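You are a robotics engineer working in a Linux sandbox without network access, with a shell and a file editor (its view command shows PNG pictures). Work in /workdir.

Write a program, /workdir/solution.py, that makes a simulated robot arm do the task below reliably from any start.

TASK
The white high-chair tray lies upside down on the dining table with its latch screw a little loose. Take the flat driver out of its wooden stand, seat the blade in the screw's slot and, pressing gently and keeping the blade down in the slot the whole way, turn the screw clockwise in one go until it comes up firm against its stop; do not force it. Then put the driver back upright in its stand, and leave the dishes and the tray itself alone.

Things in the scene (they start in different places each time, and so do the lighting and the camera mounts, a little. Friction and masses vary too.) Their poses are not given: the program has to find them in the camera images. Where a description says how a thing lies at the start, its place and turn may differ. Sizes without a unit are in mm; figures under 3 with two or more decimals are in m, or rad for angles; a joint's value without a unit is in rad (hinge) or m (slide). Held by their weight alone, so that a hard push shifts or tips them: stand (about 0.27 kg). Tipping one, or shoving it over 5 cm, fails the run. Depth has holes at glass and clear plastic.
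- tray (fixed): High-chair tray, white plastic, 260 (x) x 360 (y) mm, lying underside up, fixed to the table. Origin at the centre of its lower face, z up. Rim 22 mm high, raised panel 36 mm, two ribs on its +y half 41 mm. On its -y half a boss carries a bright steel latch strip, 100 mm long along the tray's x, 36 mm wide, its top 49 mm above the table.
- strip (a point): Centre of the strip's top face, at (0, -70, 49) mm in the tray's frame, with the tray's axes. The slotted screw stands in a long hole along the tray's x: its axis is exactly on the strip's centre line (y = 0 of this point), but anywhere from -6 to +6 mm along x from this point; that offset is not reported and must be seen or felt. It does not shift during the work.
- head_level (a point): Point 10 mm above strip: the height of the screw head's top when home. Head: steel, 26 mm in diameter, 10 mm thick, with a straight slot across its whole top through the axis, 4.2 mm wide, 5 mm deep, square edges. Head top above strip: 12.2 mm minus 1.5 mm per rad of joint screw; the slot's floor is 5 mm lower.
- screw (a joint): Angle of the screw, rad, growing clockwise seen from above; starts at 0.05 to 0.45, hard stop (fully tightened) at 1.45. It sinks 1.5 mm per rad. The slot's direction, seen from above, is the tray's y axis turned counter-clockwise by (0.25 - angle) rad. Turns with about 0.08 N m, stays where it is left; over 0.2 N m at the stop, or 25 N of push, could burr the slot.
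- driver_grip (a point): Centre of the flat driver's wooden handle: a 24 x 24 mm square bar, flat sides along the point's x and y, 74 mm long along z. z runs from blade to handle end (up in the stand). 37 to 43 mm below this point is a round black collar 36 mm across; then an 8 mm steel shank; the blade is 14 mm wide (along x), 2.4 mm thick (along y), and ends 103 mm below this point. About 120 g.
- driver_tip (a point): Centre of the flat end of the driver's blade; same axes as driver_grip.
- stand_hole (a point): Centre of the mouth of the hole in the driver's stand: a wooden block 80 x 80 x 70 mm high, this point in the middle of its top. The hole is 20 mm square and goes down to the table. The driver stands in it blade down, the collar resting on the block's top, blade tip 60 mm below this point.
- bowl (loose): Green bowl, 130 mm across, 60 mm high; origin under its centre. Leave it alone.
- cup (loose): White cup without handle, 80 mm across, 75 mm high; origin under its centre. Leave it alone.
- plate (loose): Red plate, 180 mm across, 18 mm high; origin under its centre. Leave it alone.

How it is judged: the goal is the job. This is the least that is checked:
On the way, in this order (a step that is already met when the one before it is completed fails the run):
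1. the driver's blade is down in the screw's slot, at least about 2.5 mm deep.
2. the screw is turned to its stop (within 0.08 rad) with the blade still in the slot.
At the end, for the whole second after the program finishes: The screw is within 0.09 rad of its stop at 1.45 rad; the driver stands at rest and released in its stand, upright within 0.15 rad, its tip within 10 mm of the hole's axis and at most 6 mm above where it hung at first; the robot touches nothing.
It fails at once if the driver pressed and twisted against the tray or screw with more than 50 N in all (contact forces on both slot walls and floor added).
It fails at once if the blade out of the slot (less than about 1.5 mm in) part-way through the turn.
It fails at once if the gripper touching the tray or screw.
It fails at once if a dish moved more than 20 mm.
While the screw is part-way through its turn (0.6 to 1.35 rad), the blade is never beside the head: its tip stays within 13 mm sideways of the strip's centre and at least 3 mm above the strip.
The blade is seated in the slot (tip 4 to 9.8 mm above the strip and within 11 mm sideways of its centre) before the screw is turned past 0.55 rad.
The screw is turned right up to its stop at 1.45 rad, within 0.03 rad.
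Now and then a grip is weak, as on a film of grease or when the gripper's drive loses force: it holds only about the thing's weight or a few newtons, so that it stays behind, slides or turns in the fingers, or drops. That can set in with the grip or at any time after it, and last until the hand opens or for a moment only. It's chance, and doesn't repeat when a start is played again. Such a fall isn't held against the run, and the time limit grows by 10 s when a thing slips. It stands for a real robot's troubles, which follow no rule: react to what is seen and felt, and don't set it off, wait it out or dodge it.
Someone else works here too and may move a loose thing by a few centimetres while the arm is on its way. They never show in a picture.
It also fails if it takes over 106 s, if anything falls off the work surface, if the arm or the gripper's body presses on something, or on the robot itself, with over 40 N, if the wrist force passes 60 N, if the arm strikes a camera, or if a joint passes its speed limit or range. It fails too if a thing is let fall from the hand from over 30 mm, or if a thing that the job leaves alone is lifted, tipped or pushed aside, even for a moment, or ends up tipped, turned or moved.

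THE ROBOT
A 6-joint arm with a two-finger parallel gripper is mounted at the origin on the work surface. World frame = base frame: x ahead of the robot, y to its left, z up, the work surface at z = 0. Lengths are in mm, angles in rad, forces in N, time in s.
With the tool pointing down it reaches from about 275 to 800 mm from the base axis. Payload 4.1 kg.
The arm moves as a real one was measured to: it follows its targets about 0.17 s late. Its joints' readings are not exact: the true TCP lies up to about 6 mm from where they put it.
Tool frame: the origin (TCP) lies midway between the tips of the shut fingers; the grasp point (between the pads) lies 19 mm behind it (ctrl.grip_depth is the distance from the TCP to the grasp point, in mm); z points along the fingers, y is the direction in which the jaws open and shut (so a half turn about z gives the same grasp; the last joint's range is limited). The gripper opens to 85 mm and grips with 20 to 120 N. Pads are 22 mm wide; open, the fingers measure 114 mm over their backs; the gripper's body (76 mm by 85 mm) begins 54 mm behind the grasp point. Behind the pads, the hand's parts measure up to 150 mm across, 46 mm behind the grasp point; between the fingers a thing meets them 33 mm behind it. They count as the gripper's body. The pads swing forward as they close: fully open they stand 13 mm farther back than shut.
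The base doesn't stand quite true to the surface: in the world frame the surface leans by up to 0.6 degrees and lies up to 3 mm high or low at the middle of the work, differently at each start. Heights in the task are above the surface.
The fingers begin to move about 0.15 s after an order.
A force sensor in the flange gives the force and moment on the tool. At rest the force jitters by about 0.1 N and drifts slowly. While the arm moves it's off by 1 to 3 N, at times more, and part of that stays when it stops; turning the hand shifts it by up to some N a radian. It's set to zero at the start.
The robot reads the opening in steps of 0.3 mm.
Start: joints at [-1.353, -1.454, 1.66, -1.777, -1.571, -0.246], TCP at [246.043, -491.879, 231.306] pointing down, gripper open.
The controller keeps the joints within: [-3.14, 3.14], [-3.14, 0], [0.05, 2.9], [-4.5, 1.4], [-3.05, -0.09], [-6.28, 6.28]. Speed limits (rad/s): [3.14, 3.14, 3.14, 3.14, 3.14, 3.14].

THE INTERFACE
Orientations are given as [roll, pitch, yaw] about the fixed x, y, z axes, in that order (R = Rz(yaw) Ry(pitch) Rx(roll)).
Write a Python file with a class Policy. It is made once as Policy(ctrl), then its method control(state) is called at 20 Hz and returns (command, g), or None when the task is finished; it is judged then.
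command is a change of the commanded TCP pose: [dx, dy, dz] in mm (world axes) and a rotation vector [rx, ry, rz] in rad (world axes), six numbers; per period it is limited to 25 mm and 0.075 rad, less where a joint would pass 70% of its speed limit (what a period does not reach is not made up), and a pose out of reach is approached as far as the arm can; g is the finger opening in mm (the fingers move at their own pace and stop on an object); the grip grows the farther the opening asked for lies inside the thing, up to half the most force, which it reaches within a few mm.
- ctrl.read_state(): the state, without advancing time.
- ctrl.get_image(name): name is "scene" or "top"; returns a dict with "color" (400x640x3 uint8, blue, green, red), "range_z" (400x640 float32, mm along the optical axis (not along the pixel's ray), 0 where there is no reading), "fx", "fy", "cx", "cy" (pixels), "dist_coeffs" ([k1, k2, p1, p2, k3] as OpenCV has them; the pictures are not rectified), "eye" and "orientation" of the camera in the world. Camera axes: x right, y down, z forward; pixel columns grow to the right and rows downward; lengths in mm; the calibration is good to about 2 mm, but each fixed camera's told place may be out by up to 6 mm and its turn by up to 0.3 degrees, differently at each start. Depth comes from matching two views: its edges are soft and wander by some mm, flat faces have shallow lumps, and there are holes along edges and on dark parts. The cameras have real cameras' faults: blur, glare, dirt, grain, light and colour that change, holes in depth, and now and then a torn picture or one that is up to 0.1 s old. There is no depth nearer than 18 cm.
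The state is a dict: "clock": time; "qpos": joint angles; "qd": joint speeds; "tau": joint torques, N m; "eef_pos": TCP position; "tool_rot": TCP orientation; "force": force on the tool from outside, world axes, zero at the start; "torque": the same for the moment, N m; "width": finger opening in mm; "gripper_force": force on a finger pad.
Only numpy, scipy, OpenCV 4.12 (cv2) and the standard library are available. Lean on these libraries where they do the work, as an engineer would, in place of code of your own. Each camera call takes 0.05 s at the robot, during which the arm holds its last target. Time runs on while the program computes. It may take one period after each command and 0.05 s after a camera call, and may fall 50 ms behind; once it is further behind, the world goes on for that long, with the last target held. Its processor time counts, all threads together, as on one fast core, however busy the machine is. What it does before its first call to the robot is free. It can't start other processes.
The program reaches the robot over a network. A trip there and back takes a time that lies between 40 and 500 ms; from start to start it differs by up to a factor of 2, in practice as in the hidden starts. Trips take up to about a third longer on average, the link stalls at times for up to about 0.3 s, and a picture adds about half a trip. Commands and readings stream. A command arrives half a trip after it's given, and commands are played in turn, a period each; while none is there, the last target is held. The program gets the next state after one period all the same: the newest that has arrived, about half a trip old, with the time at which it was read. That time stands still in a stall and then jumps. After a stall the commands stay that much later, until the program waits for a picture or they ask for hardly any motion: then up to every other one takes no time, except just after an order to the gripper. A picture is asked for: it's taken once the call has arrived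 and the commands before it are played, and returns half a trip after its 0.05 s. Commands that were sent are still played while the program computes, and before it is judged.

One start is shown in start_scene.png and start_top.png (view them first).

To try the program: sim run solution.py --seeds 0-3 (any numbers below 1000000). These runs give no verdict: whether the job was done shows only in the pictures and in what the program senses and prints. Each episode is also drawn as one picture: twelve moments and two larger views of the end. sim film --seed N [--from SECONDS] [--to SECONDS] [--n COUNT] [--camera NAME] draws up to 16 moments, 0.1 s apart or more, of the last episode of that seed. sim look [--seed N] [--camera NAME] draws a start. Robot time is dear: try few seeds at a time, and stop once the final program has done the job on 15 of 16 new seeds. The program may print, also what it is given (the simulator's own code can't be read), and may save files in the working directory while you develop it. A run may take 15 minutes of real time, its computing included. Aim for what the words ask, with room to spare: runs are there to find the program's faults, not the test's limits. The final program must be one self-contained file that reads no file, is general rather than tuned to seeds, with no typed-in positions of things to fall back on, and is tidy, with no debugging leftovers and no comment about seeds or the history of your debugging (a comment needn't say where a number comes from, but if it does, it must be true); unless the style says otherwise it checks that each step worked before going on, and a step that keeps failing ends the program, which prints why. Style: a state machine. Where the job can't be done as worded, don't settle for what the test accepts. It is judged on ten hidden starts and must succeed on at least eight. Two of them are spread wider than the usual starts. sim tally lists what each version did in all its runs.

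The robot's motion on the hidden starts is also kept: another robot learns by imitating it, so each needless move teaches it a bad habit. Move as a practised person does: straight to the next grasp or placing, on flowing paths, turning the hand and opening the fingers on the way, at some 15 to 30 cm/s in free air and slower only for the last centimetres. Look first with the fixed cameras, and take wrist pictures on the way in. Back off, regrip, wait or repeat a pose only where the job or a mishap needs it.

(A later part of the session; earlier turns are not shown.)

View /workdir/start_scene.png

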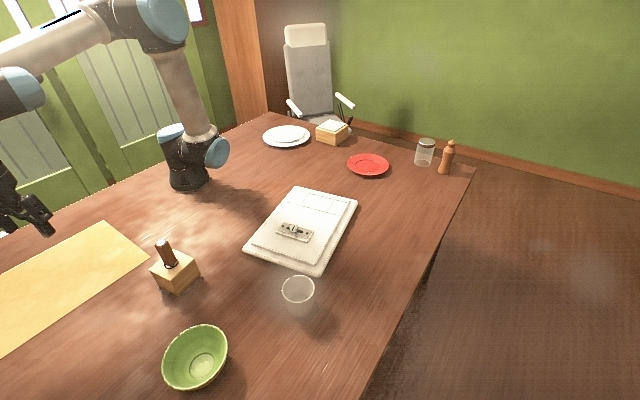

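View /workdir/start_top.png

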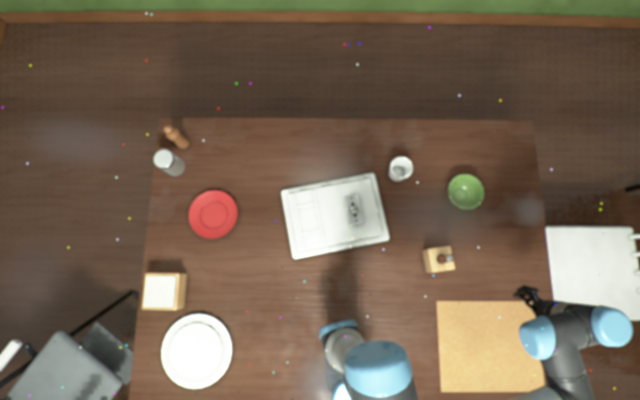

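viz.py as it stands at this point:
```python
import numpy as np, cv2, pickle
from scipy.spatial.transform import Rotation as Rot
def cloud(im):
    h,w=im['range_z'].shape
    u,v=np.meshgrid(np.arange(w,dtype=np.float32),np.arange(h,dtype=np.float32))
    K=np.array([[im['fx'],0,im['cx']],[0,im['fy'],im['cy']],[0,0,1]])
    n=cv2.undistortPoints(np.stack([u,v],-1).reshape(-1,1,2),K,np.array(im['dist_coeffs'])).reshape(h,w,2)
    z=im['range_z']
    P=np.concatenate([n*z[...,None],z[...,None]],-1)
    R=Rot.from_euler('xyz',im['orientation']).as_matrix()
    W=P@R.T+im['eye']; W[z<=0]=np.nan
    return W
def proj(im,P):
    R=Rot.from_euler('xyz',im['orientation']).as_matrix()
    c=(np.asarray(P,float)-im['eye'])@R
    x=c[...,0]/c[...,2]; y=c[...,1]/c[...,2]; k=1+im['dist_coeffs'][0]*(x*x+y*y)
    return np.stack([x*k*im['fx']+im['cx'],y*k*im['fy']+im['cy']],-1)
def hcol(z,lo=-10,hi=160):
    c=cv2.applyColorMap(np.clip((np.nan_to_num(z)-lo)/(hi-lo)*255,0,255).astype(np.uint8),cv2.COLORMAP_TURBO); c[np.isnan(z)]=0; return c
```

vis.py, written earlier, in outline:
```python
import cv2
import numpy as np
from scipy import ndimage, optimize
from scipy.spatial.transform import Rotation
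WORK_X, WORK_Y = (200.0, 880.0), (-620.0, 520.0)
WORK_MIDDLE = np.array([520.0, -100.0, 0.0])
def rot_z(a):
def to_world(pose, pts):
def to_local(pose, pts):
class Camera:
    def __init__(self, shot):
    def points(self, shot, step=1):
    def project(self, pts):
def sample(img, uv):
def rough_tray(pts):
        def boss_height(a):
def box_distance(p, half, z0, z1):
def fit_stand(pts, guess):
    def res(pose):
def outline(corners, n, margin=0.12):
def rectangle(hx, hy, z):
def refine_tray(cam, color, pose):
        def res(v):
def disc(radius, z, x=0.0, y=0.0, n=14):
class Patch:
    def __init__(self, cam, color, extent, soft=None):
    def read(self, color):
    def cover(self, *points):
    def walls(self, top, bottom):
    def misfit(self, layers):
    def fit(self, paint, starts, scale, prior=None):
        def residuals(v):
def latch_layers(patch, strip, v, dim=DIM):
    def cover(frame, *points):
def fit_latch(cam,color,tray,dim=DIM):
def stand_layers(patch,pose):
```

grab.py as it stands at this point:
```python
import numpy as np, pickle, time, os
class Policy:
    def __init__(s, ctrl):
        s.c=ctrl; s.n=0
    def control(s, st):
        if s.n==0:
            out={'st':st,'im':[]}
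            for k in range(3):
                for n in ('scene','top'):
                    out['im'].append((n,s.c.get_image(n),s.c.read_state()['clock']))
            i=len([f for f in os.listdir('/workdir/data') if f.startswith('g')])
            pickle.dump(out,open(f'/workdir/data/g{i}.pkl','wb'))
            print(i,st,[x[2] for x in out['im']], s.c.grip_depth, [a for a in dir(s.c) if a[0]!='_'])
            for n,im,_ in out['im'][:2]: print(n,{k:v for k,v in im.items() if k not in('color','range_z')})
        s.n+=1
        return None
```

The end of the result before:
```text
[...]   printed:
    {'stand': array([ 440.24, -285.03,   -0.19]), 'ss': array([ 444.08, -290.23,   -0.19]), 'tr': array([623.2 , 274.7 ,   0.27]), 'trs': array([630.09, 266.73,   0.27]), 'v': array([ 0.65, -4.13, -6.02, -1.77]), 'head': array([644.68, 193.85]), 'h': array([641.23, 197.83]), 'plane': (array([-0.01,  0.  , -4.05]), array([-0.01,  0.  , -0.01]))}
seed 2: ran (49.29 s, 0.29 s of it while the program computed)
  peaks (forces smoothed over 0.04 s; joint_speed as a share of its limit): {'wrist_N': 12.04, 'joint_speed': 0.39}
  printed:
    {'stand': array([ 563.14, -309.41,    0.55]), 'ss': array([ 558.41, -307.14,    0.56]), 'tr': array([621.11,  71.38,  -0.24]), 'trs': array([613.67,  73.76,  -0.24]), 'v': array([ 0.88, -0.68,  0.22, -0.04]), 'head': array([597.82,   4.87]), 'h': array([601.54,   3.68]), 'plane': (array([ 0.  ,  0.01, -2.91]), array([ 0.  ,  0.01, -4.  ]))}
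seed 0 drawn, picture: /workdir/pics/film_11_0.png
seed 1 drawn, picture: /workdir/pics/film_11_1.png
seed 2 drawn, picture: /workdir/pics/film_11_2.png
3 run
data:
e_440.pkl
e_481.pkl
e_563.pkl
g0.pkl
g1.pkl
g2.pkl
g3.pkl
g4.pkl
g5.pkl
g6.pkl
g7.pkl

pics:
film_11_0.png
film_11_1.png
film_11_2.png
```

```bash
cd /workdir; cat > plot.py <<'E'
import numpy as np, cv2
COL=[(0,0,220),(0,150,0),(220,0,0),(0,150,200),(160,0,160),(0,0,0)]
def panel(t,ys,names,tags=None,W=1800,H=230):
    im=np.full((H,W,3),255,np.uint8); ys=[np.asarray(y,float) for y in ys]
    lo=min(np.nanmin(y) for y in ys); hi=max(np.nanmax(y) for y in ys)+1e-6
    X=lambda a:60+(a-t[0])/(t[-1]-t[0])*(W-70); Y=lambda a:H-18-(a-lo)/(hi-lo)*(H-34)
    st=10**np.floor(np.log10((hi-lo)/2.5)); st*= 5 if (hi-lo)/st>18 else 2 if (hi-lo)/st>9 else 1
    for v in np.arange(np.ceil(lo/st)*st,hi,st):
        cv2.line(im,(60,int(Y(v))),(W,int(Y(v))),(225,)*3); cv2.putText(im,'%.4g'%round(v,6),(2,int(Y(v))+4),0,.4,(0,0,0))
    for v in np.arange(np.ceil(t[0]),t[-1]): cv2.line(im,(int(X(v)),0),(int(X(v)),H-14),(235,)*3); cv2.putText(im,'%d'%v,(int(X(v))-5,H-3),0,.35,(0,0,0))
    if tags is not None:
        for i in range(len(t)):
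            if i==0 or tags[i]!=tags[i-1]: cv2.line(im,(int(X(t[i])),0),(int(X(t[i])),H),(130,)*3); cv2.putText(im,tags[i],(int(X(t[i]))+2,24),0,.4,(90,)*3)
    for k,(y,n) in enumerate(zip(ys,names)):
        cv2.polylines(im,[np.c_[X(t),Y(y)].astype(np.int32)],False,COL[k],1,cv2.LINE_AA); cv2.putText(im,n,(70+110*k,11),0,.45,COL[k])
    return im
def show(log,out,t0=0,t1=999,rel=False):
    log=[l for l in log if t0<=l[3]['clock']<=t1]
    tags=[l[0] for l in log]; p=np.array([l[1] for l in log]); G=lambda k:np.array([l[3][k] for l in log]); t=G('clock'); F=G('force'); T=G('torque'); e=G('eef_pos')
    yaw=np.unwrap(G('tool_rot')[:,2]); yaw+=np.round((p[0,3]-yaw[0])/6.2832)*6.2832
    cv2.imwrite(out,np.vstack([panel(t,F.T,['Fx','Fy','Fz'],tags),panel(t,T.T[:2],['Tx','Ty'],tags),panel(t,[T[:,2]],['Tz'],tags),panel(t,[p[:,2],e[:,2]],['z cmd','z'],tags),
      panel(t,[p[:,0]-p[0,0],p[:,1]-p[0,1],e[:,0]-p[0,0],e[:,1]-p[0,1]],['x cmd','y cmd','x','y'],tags),panel(t,[p[:,3],yaw],['yaw cmd','yaw'],tags),panel(t,[G('width'),G('gripper_force')],['width','grip'],tags,H=150)]))
E
python3 - <<'E'
from plot import *; from viz import *
rows=[]
for n in (481,440,563):
    d=pickle.load(open(f'data/e_{n}.pkl','rb'))
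    if n==481: show(d['log'],'b.png')
    tt=[l[3]['clock'] for l in d['log'] if l[0] in('hold','up')]
    if n==563: show(d['log'],'c.png',tt[0]-2,tt[-1]+.3)
    r=[]
    for tag,c,im,p,st in d['pics'][2:]:
        u,v=proj(im,p[:3]-[0,0,20]).astype(int)
        r.append(cv2.resize(cv2.getRectSubPix(im['color'],(100,100),(float(u),float(v))),None,fx=3.8,fy=3.8,interpolation=cv2.INTER_CUBIC))
    rows+= [np.hstack(r[:5]),np.hstack(r[6:11])]
cv2.imwrite('a.png',np.vstack(rows))
E
```

View /workdir/a.png

View /workdir/b.png

View /workdir/c.png

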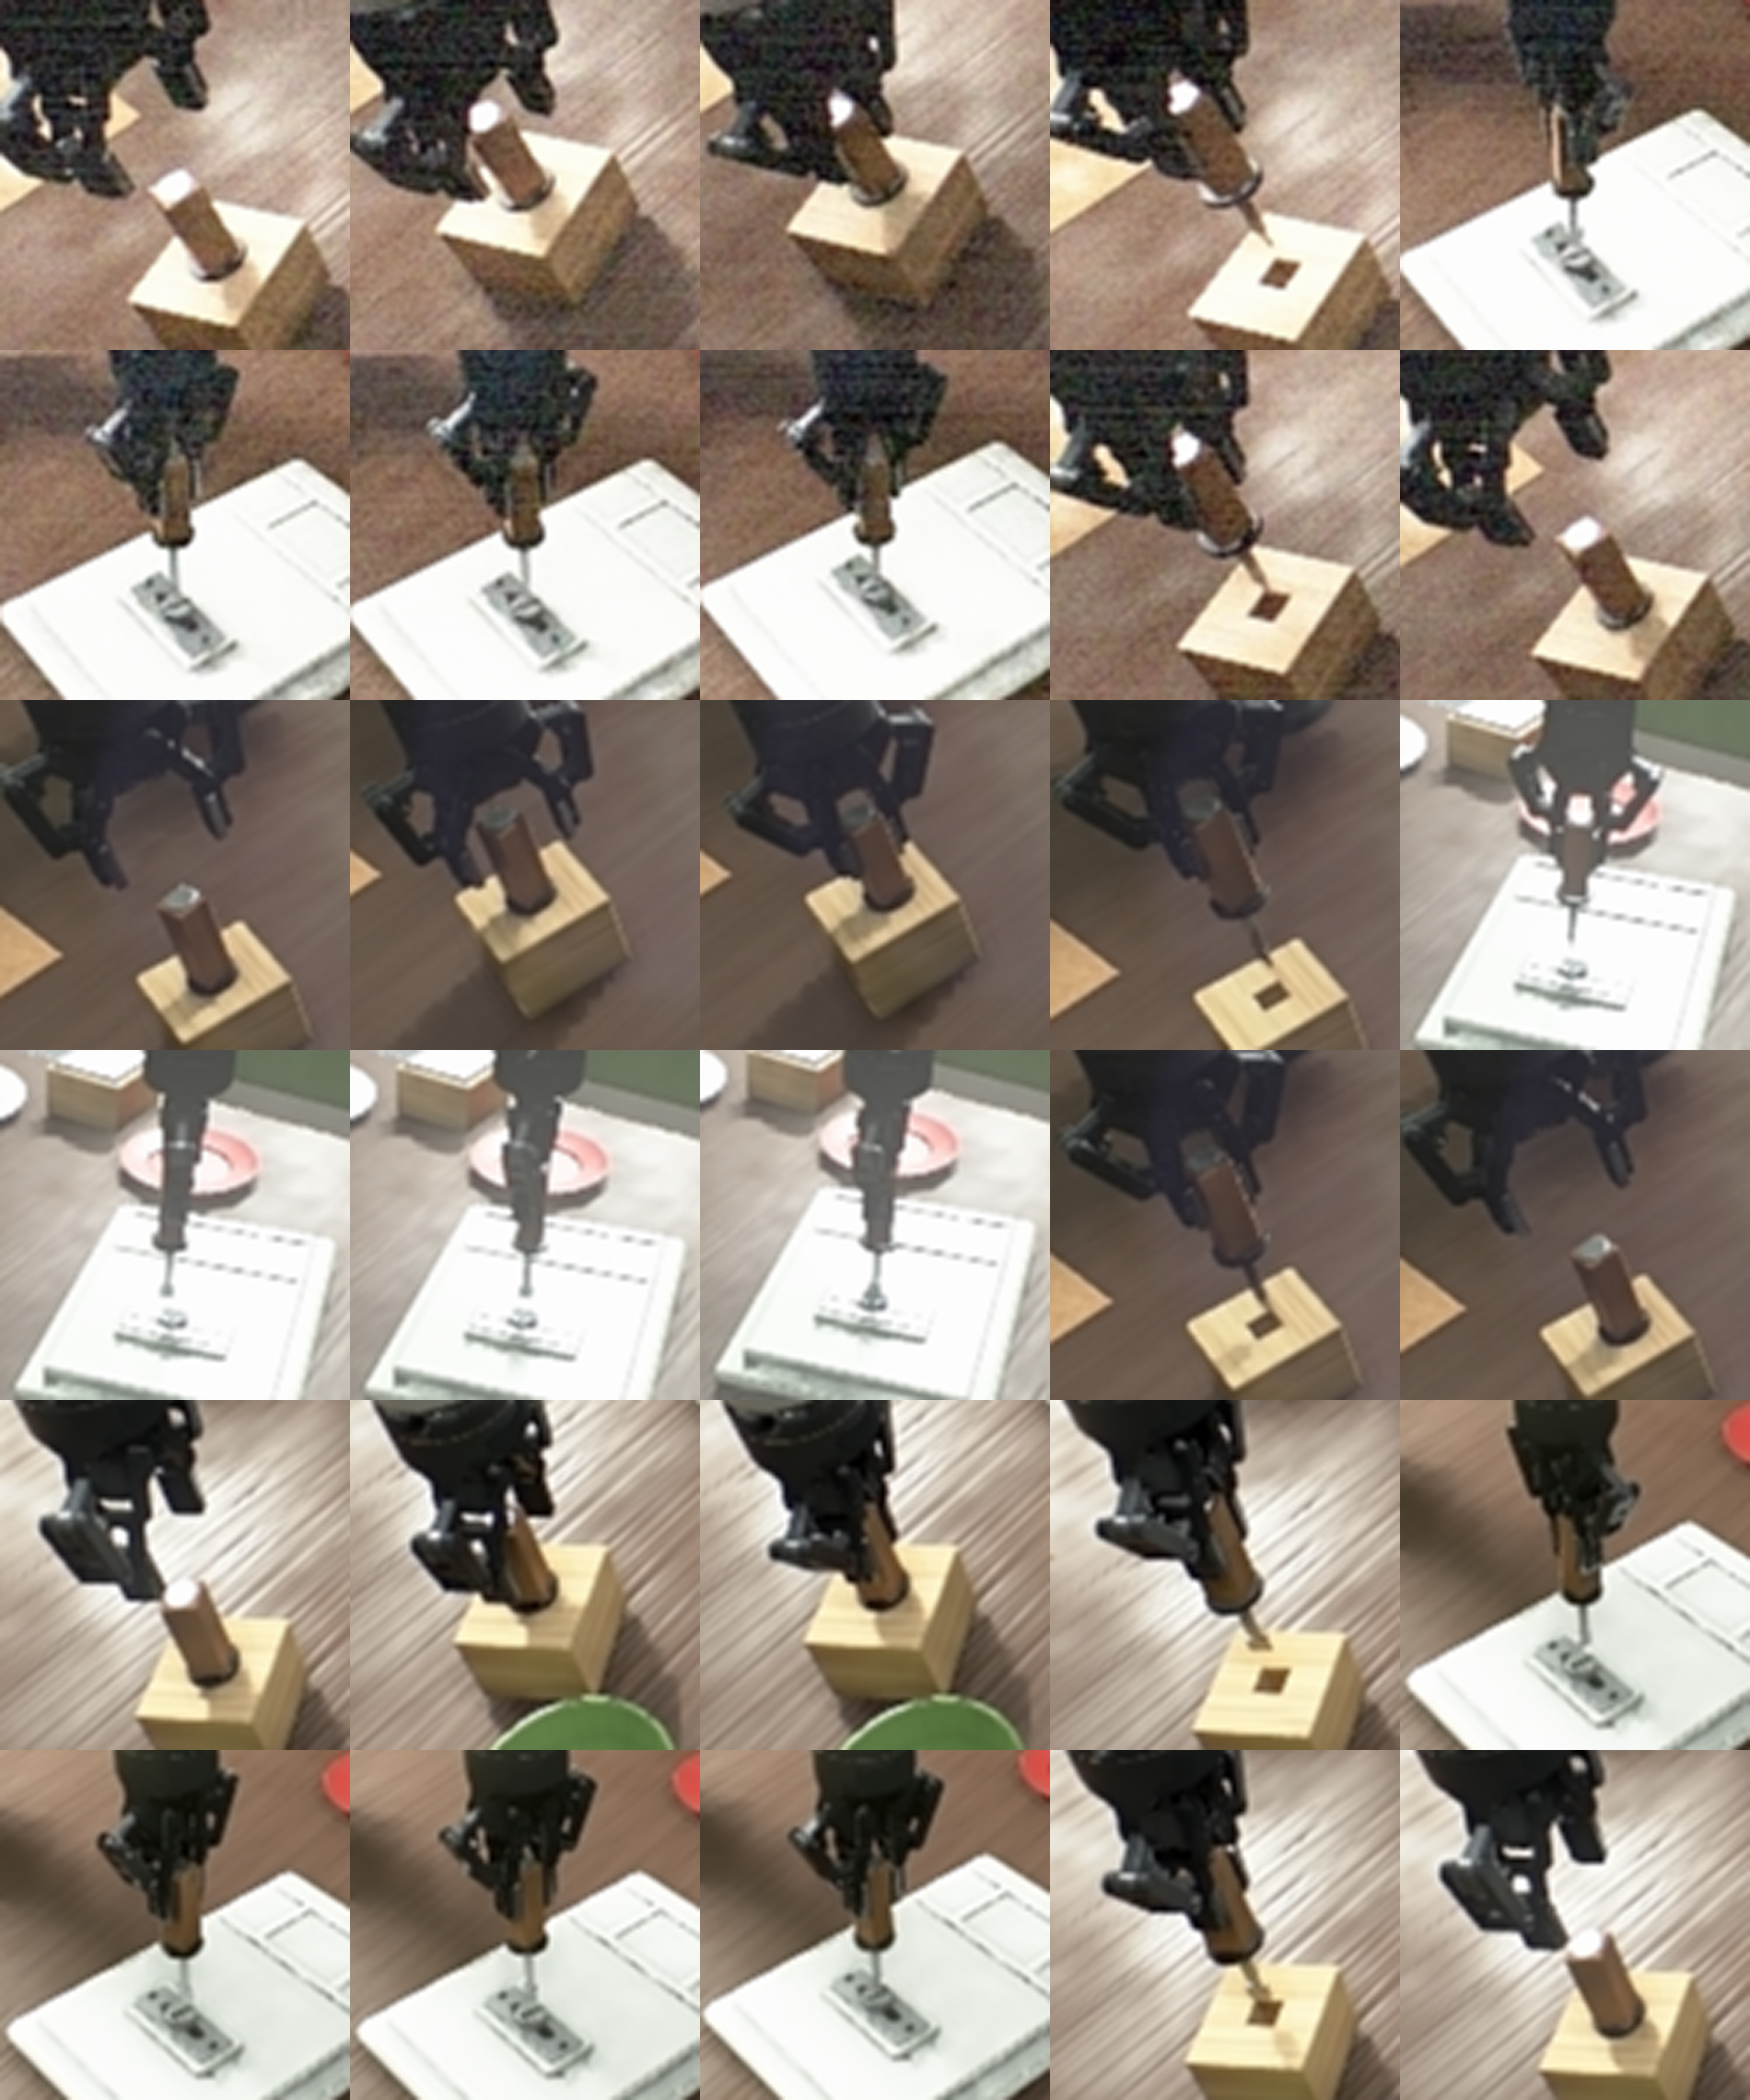

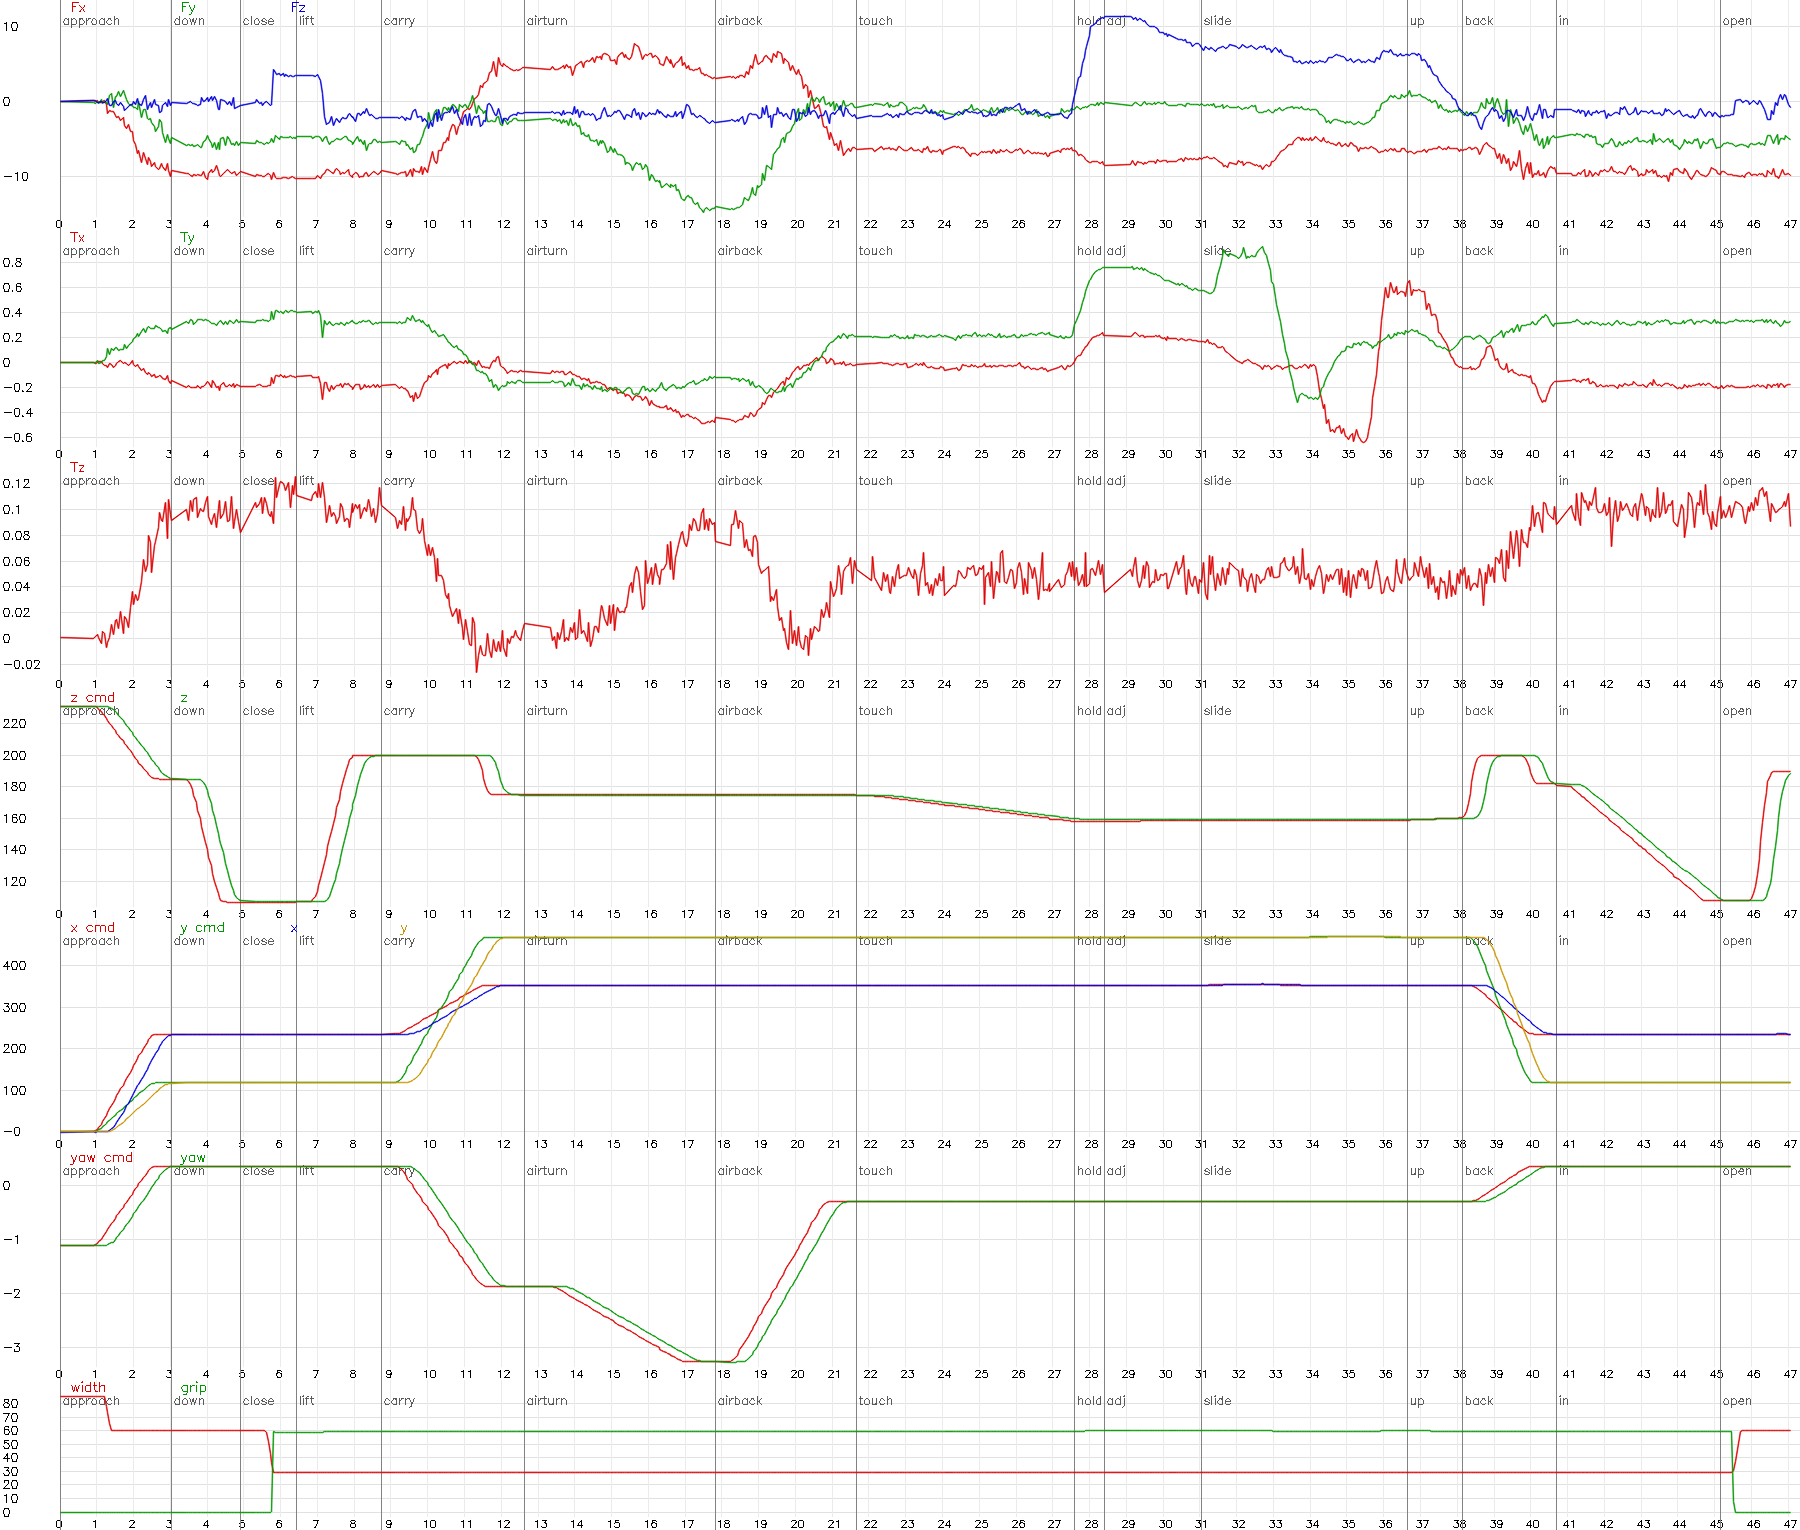

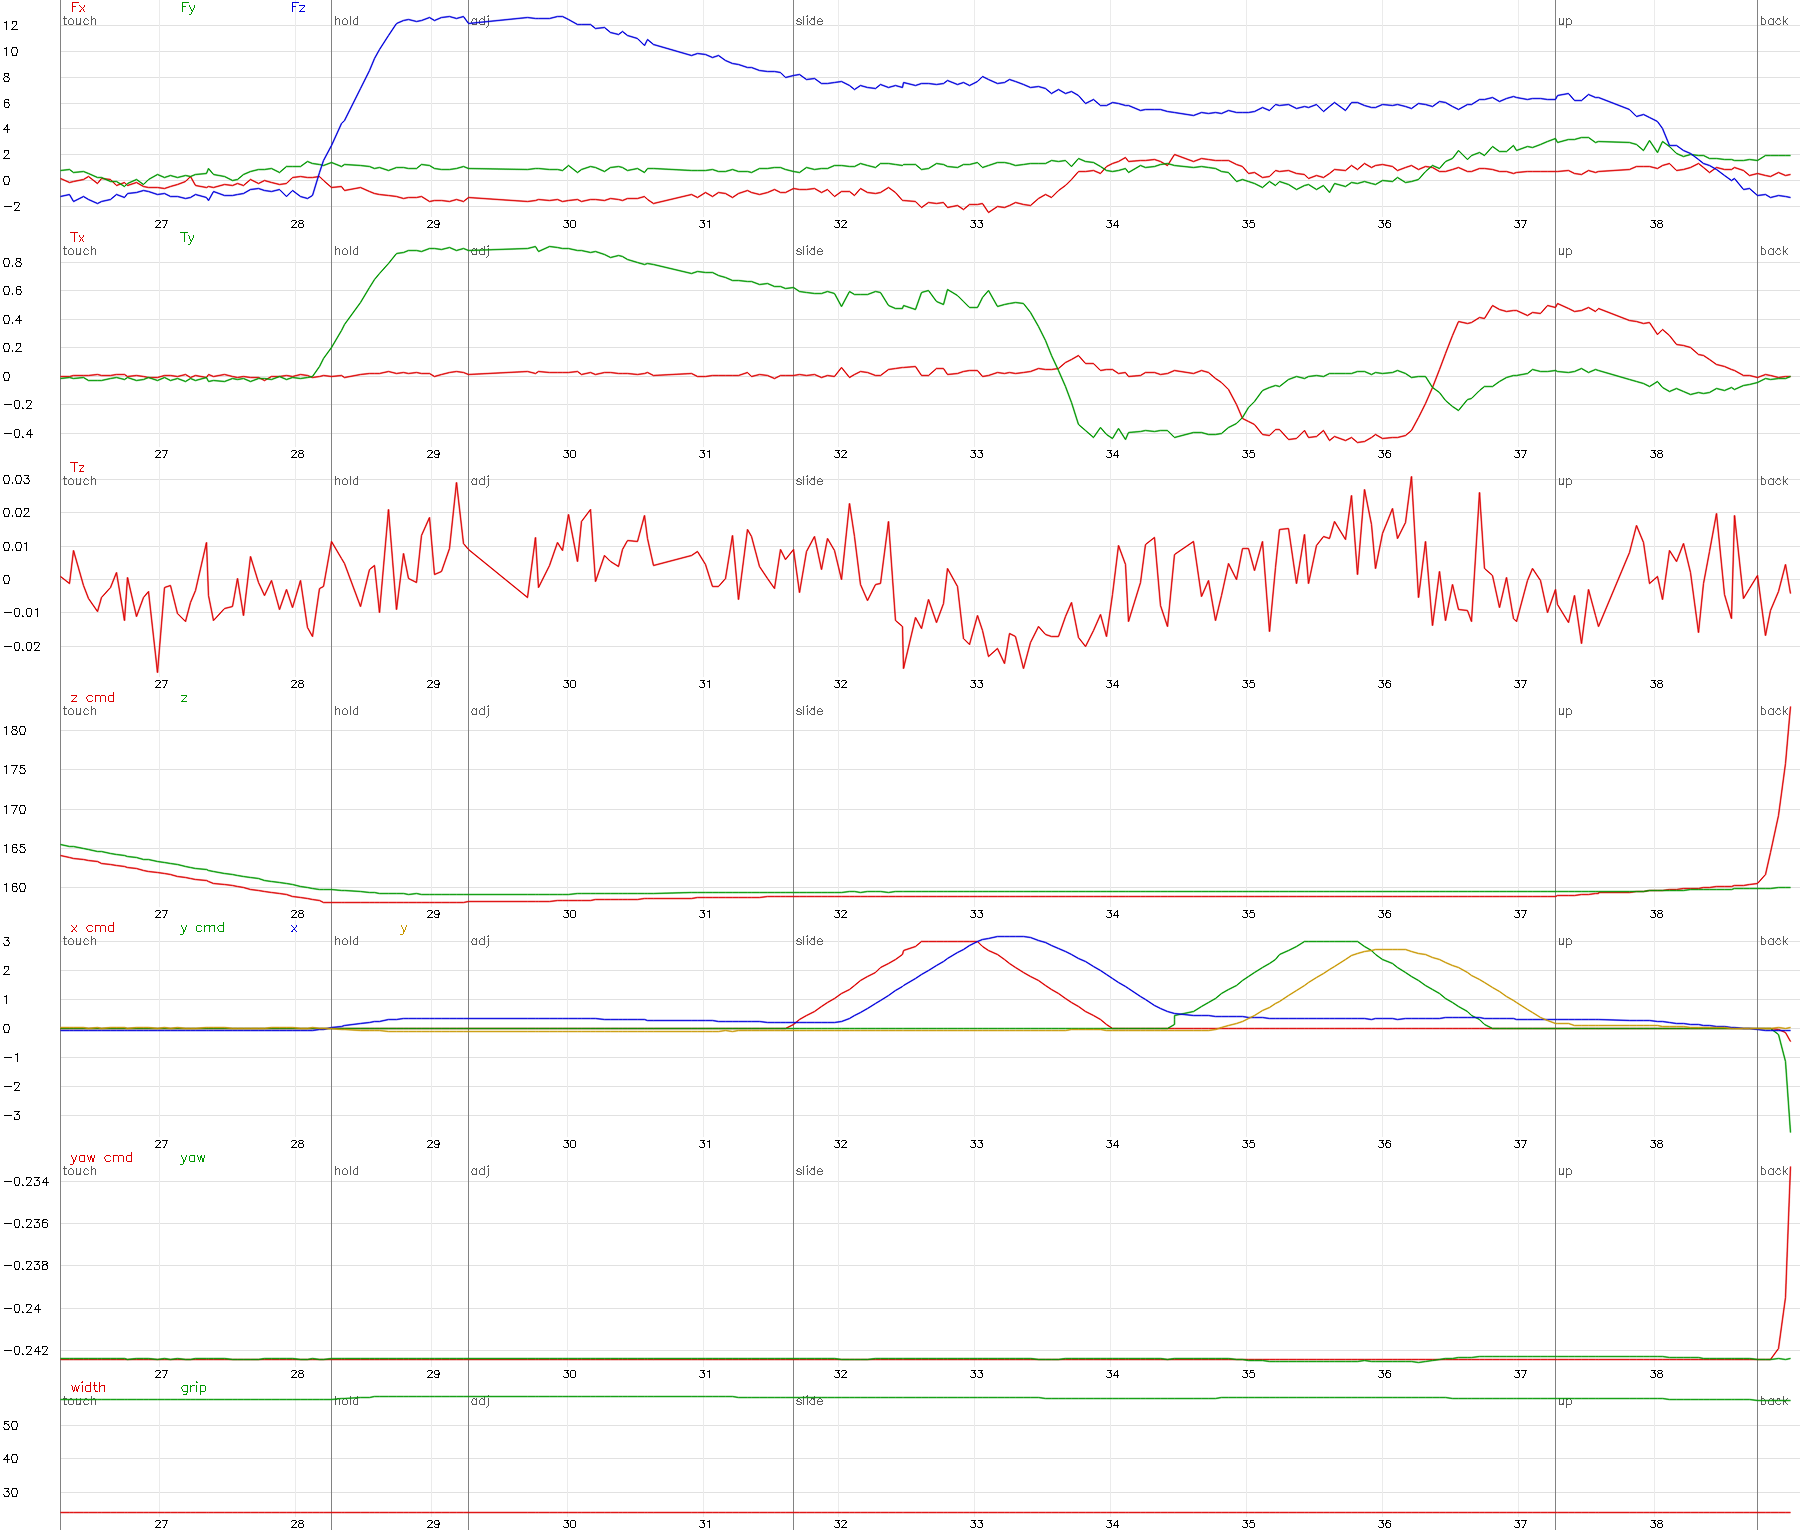

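```bash
cd /workdir; cat > t4.py <<'E'
from vis import *
import pickle
np.set_printoptions(precision=2,suppress=True,linewidth=200)
for n in (481,440,563):
    d=pickle.load(open(f'data/e_{n}.pkl','rb'))
    L=d['log']; print(n,{l[0]:round(l[3]['width'],1) for l in L}, L[-40][3]['gripper_force'])
    print([(round(l[3]['width'],1),round(l[3]['gripper_force'])) for l in L if l[0]=='close'])
D=[pickle.load(open(f'data/g{i}.pkl','rb')) for i in range(8)]
rows=[]
def hl(patch,pose,v):
    hp=np.array([pose[0]+v[0],pose[1]+v[1],v[2]])
    top=to_world(pose,rectangle(40,40,70)); end=to_world(hp,rectangle(12,12,150))
    return [(1.0,*patch.ramps), *patch.walls(top,to_world(pose,rectangle(40,40,0))), (patch.cover(top),*patch.ramps),
            (patch.cover(to_world(hp,np.r_[disc(18,70),disc(18,76)])),),(patch.cover(to_world(hp,disc(18,76))),),
            *patch.walls(end,to_world(hp,rectangle(12,12,76))), (patch.cover(end),),(patch.cover(to_world(hp,disc(10.5,151))),)]
for d in D:
    shot=d['im'][1][1]; c=Camera(shot); P=c.points(shot)
    m=(P[:,2]>110)&(P[:,2]<170)&(P[:,0]>330)&(P[:,0]<750)&(P[:,1]<-100)&(P[:,1]>-480); g0=np.median(P[m],0)
    shot=d['im'][0][1]; c=Camera(shot); ss,_=refine_stand(c,shot['color'],fit_stand(c.points(shot),g0)[0]); ss[2]=(ss[2]+np.pi/4)%(np.pi/2)-np.pi/4
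    for j in (4,2,0):
        col=d['im'][j][1]['color']
        p=Patch(c,col,to_world(ss,np.r_[disc(25,68),disc(25,158)]))
        r=[p.fit(lambda v:hl(p,ss,v),[np.array([0,0,ss[2]+a])],np.array([1,1,.1])) for a in (-.5,0,.5)]
        v=min(r,key=lambda x:x[1])[0]; print(round(ss[2],2),v,round(v[2]-ss[2],2),[(round(x[0][2],2).item(),round(x[1])) for x in r])
    m=col.copy(); m[p.where]=np.clip(p.values+p.misfit(hl(p,ss,v)),0,255)
    a,b=c.project(to_world(ss,[0,0,112])).astype(int)
    rows.append(np.vstack([cv2.resize(x[b-24:b+24,a-24:a+24],None,fx=10,fy=10,interpolation=cv2.INTER_CUBIC) for x in (col,m)]))
cv2.imwrite('a.png',np.vstack([np.hstack(rows[:4]),np.hstack(rows[4:])]))
E
OMP_NUM_THREADS=1 python3 t4.py
```

View /workdir/a.png

```text
481 {'approach': 59.9, 'down': 59.9, 'close': 29.0, 'lift': 29.0, 'carry': 29.0, 'airturn': 29.0, 'airback': 29.0, 'touch': 29.0, 'hold': 29.0, 'adj': 29.0, 'slide': 29.0, 'up': 29.0, 'back': 29.0, 'in': 29.0, 'open': 59.9} 59.20557260513306
[(59.9, 0), (59.9, 0), (59.9, 0), (59.9, 0), (59.9, 0), (59.9, 0), (59.9, 0), (58.7, 0), (51.8, 0), (43.1, 0), (36.8, 0), (29.0, 59), (29.0, 59), (29.0, 59), (29.0, 59), (29.0, 59), (29.0, 59), (29.0, 59), (29.0, 59), (29.0, 59), (29.0, 59), (29.0, 59), (29.0, 59), (29.0, 59)]
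440 {'approach': 59.9, 'down': 59.9, 'close': 24.6, 'lift': 24.6, 'carry': 24.6, 'airturn': 24.6, 'airback': 24.6, 'touch': 24.6, 'hold': 24.6, 'adj': 24.6, 'slide': 24.6, 'up': 24.6, 'back': 24.6, 'in': 24.6, 'open': 59.9} 56.45783722400665
[(59.9, 0), (59.9, 0), (59.9, 0), (59.9, 0), (59.9, 0), (59.9, 0), (59.9, 0), (57.7, 0), (50.5, 0), (41.8, 0), (34.3, 0), (29.3, 0), (24.6, 56), (24.6, 56), (24.6, 56), (24.6, 56), (24.6, 56), (24.6, 56), (24.6, 56), (24.6, 56), (24.6, 56), (24.6, 56), (24.6, 56), (24.6, 56)]
563 {'approach': 59.9, 'down': 59.9, 'close': 24.0, 'lift': 24.0, 'carry': 24.0, 'airturn': 24.0, 'airback': 24.0, 'touch': 24.0, 'hold': 24.0, 'adj': 24.0, 'slide': 24.0, 'up': 24.0, 'back': 24.0, 'in': 24.0, 'open': 59.9} 57.51130582764745
[(59.9, 0), (59.9, 0), (59.9, 0), (59.9, 0), (59.9, 0), (59.9, 0), (59.9, 0), (59.9, 0), (56.5, 0), (49.3, 0), (39.3, 0), (31.8, 0), (25.6, 3), (24.0, 58), (24.0, 58), (24.0, 58), (24.0, 58), (24.0, 58), (24.0, 58), (24.0, 58), (24.0, 58), (24.0, 58), (24.0, 58), (24.0, 58)]
-0.13 [-1.22  0.63 -0.17] -0.04 [(-0.48, 1085), (-0.17, 866), (-0.17, 866)]
-0.13 [-1.32  0.68 -0.16] -0.04 [(-0.48, 1085), (-0.16, 865), (-0.16, 865)]
-0.13 [-1.2   0.63 -0.17] -0.04 [(-0.48, 1084), (-0.17, 866), (-0.17, 866)]
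0.36 [-0.99  0.99 -0.13] -0.5 [(-0.13, 1502), (-0.14, 1504), (1.34, 1503)]
0.36 [-0.83  1.17  1.34] 0.98 [(-0.14, 1469), (-0.14, 1469), (1.34, 1468)]
0.36 [-0.82  1.23  1.34] 0.97 [(-0.15, 1442), (-0.15, 1442), (1.34, 1441)]
-0.19 [ 1.94 -0.9  -0.11] 0.07 [(-0.62, 1163), (-0.11, 1035), (-0.11, 1035)]
-0.19 [ 1.57 -0.75 -0.11] 0.08 [(-0.62, 1173), (-0.1, 1046), (-0.11, 1046)]
-0.19 [ 1.49 -0.72 -0.1 ] 0.08 [(-0.62, 1178), (-0.1, 1048), (-0.1, 1048)]
0.56 [-0.66  0.41  0.88] 0.33 [(-0.02, 1130), (0.88, 910), (0.89, 911)]
0.56 [-0.66  0.41  0.88] 0.33 [(-0.02, 1127), (0.88, 907), (0.89, 907)]
0.56 [-0.72  0.43  0.88] 0.32 [(-0.01, 1124), (0.88, 909), (0.89, 910)]
0.28 [-0.57  0.62  0.77] 0.49 [(-0.16, 1039), (0.78, 905), (0.77, 905)]
0.28 [-0.58  0.63  0.77] 0.49 [(-0.16, 1058), (0.77, 929), (0.77, 929)]
0.28 [-0.6   0.64  0.78] 0.5 [(-0.17, 1092), (0.78, 951), (0.78, 952)]
0.22 [-1.41  0.21 -0.6 ] -0.82 [(-0.6, 1739), (0.17, 1869), (0.98, 1740)]
0.22 [-1.43  0.18 -0.59] -0.81 [(-0.59, 1731), (0.15, 1895), (0.99, 1735)]
0.22 [-1.09  0.09 -0.58] -0.8 [(-0.58, 1790), (0.15, 1941), (0.99, 1792)]
-0.51 [-0.23 -0.29 -0.44] 0.07 [(-0.44, 1550), (-0.44, 1550), (0.02, 2001)]
-0.51 [-0.23 -0.29 -0.44] 0.07 [(-0.44, 1556), (-0.44, 1556), (0.02, 2008)]
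-0.51 [-0.23 -0.29 -0.44] 0.07 [(-0.44, 1562), (-0.44, 1562), (0.02, 2014)]
-0.05 [ 0.07 -0.32  0.14] 0.19 [(-0.68, 1090), (0.14, 1074), (0.14, 1074)]
-0.05 [ 0.2  -0.39  0.15] 0.19 [(-0.68, 1076), (0.15, 1055), (0.15, 1055)]
-0.05 [ 0.21 -0.37  0.14] 0.19 [(-0.68, 1082), (0.14, 1063), (0.14, 1063)]
```

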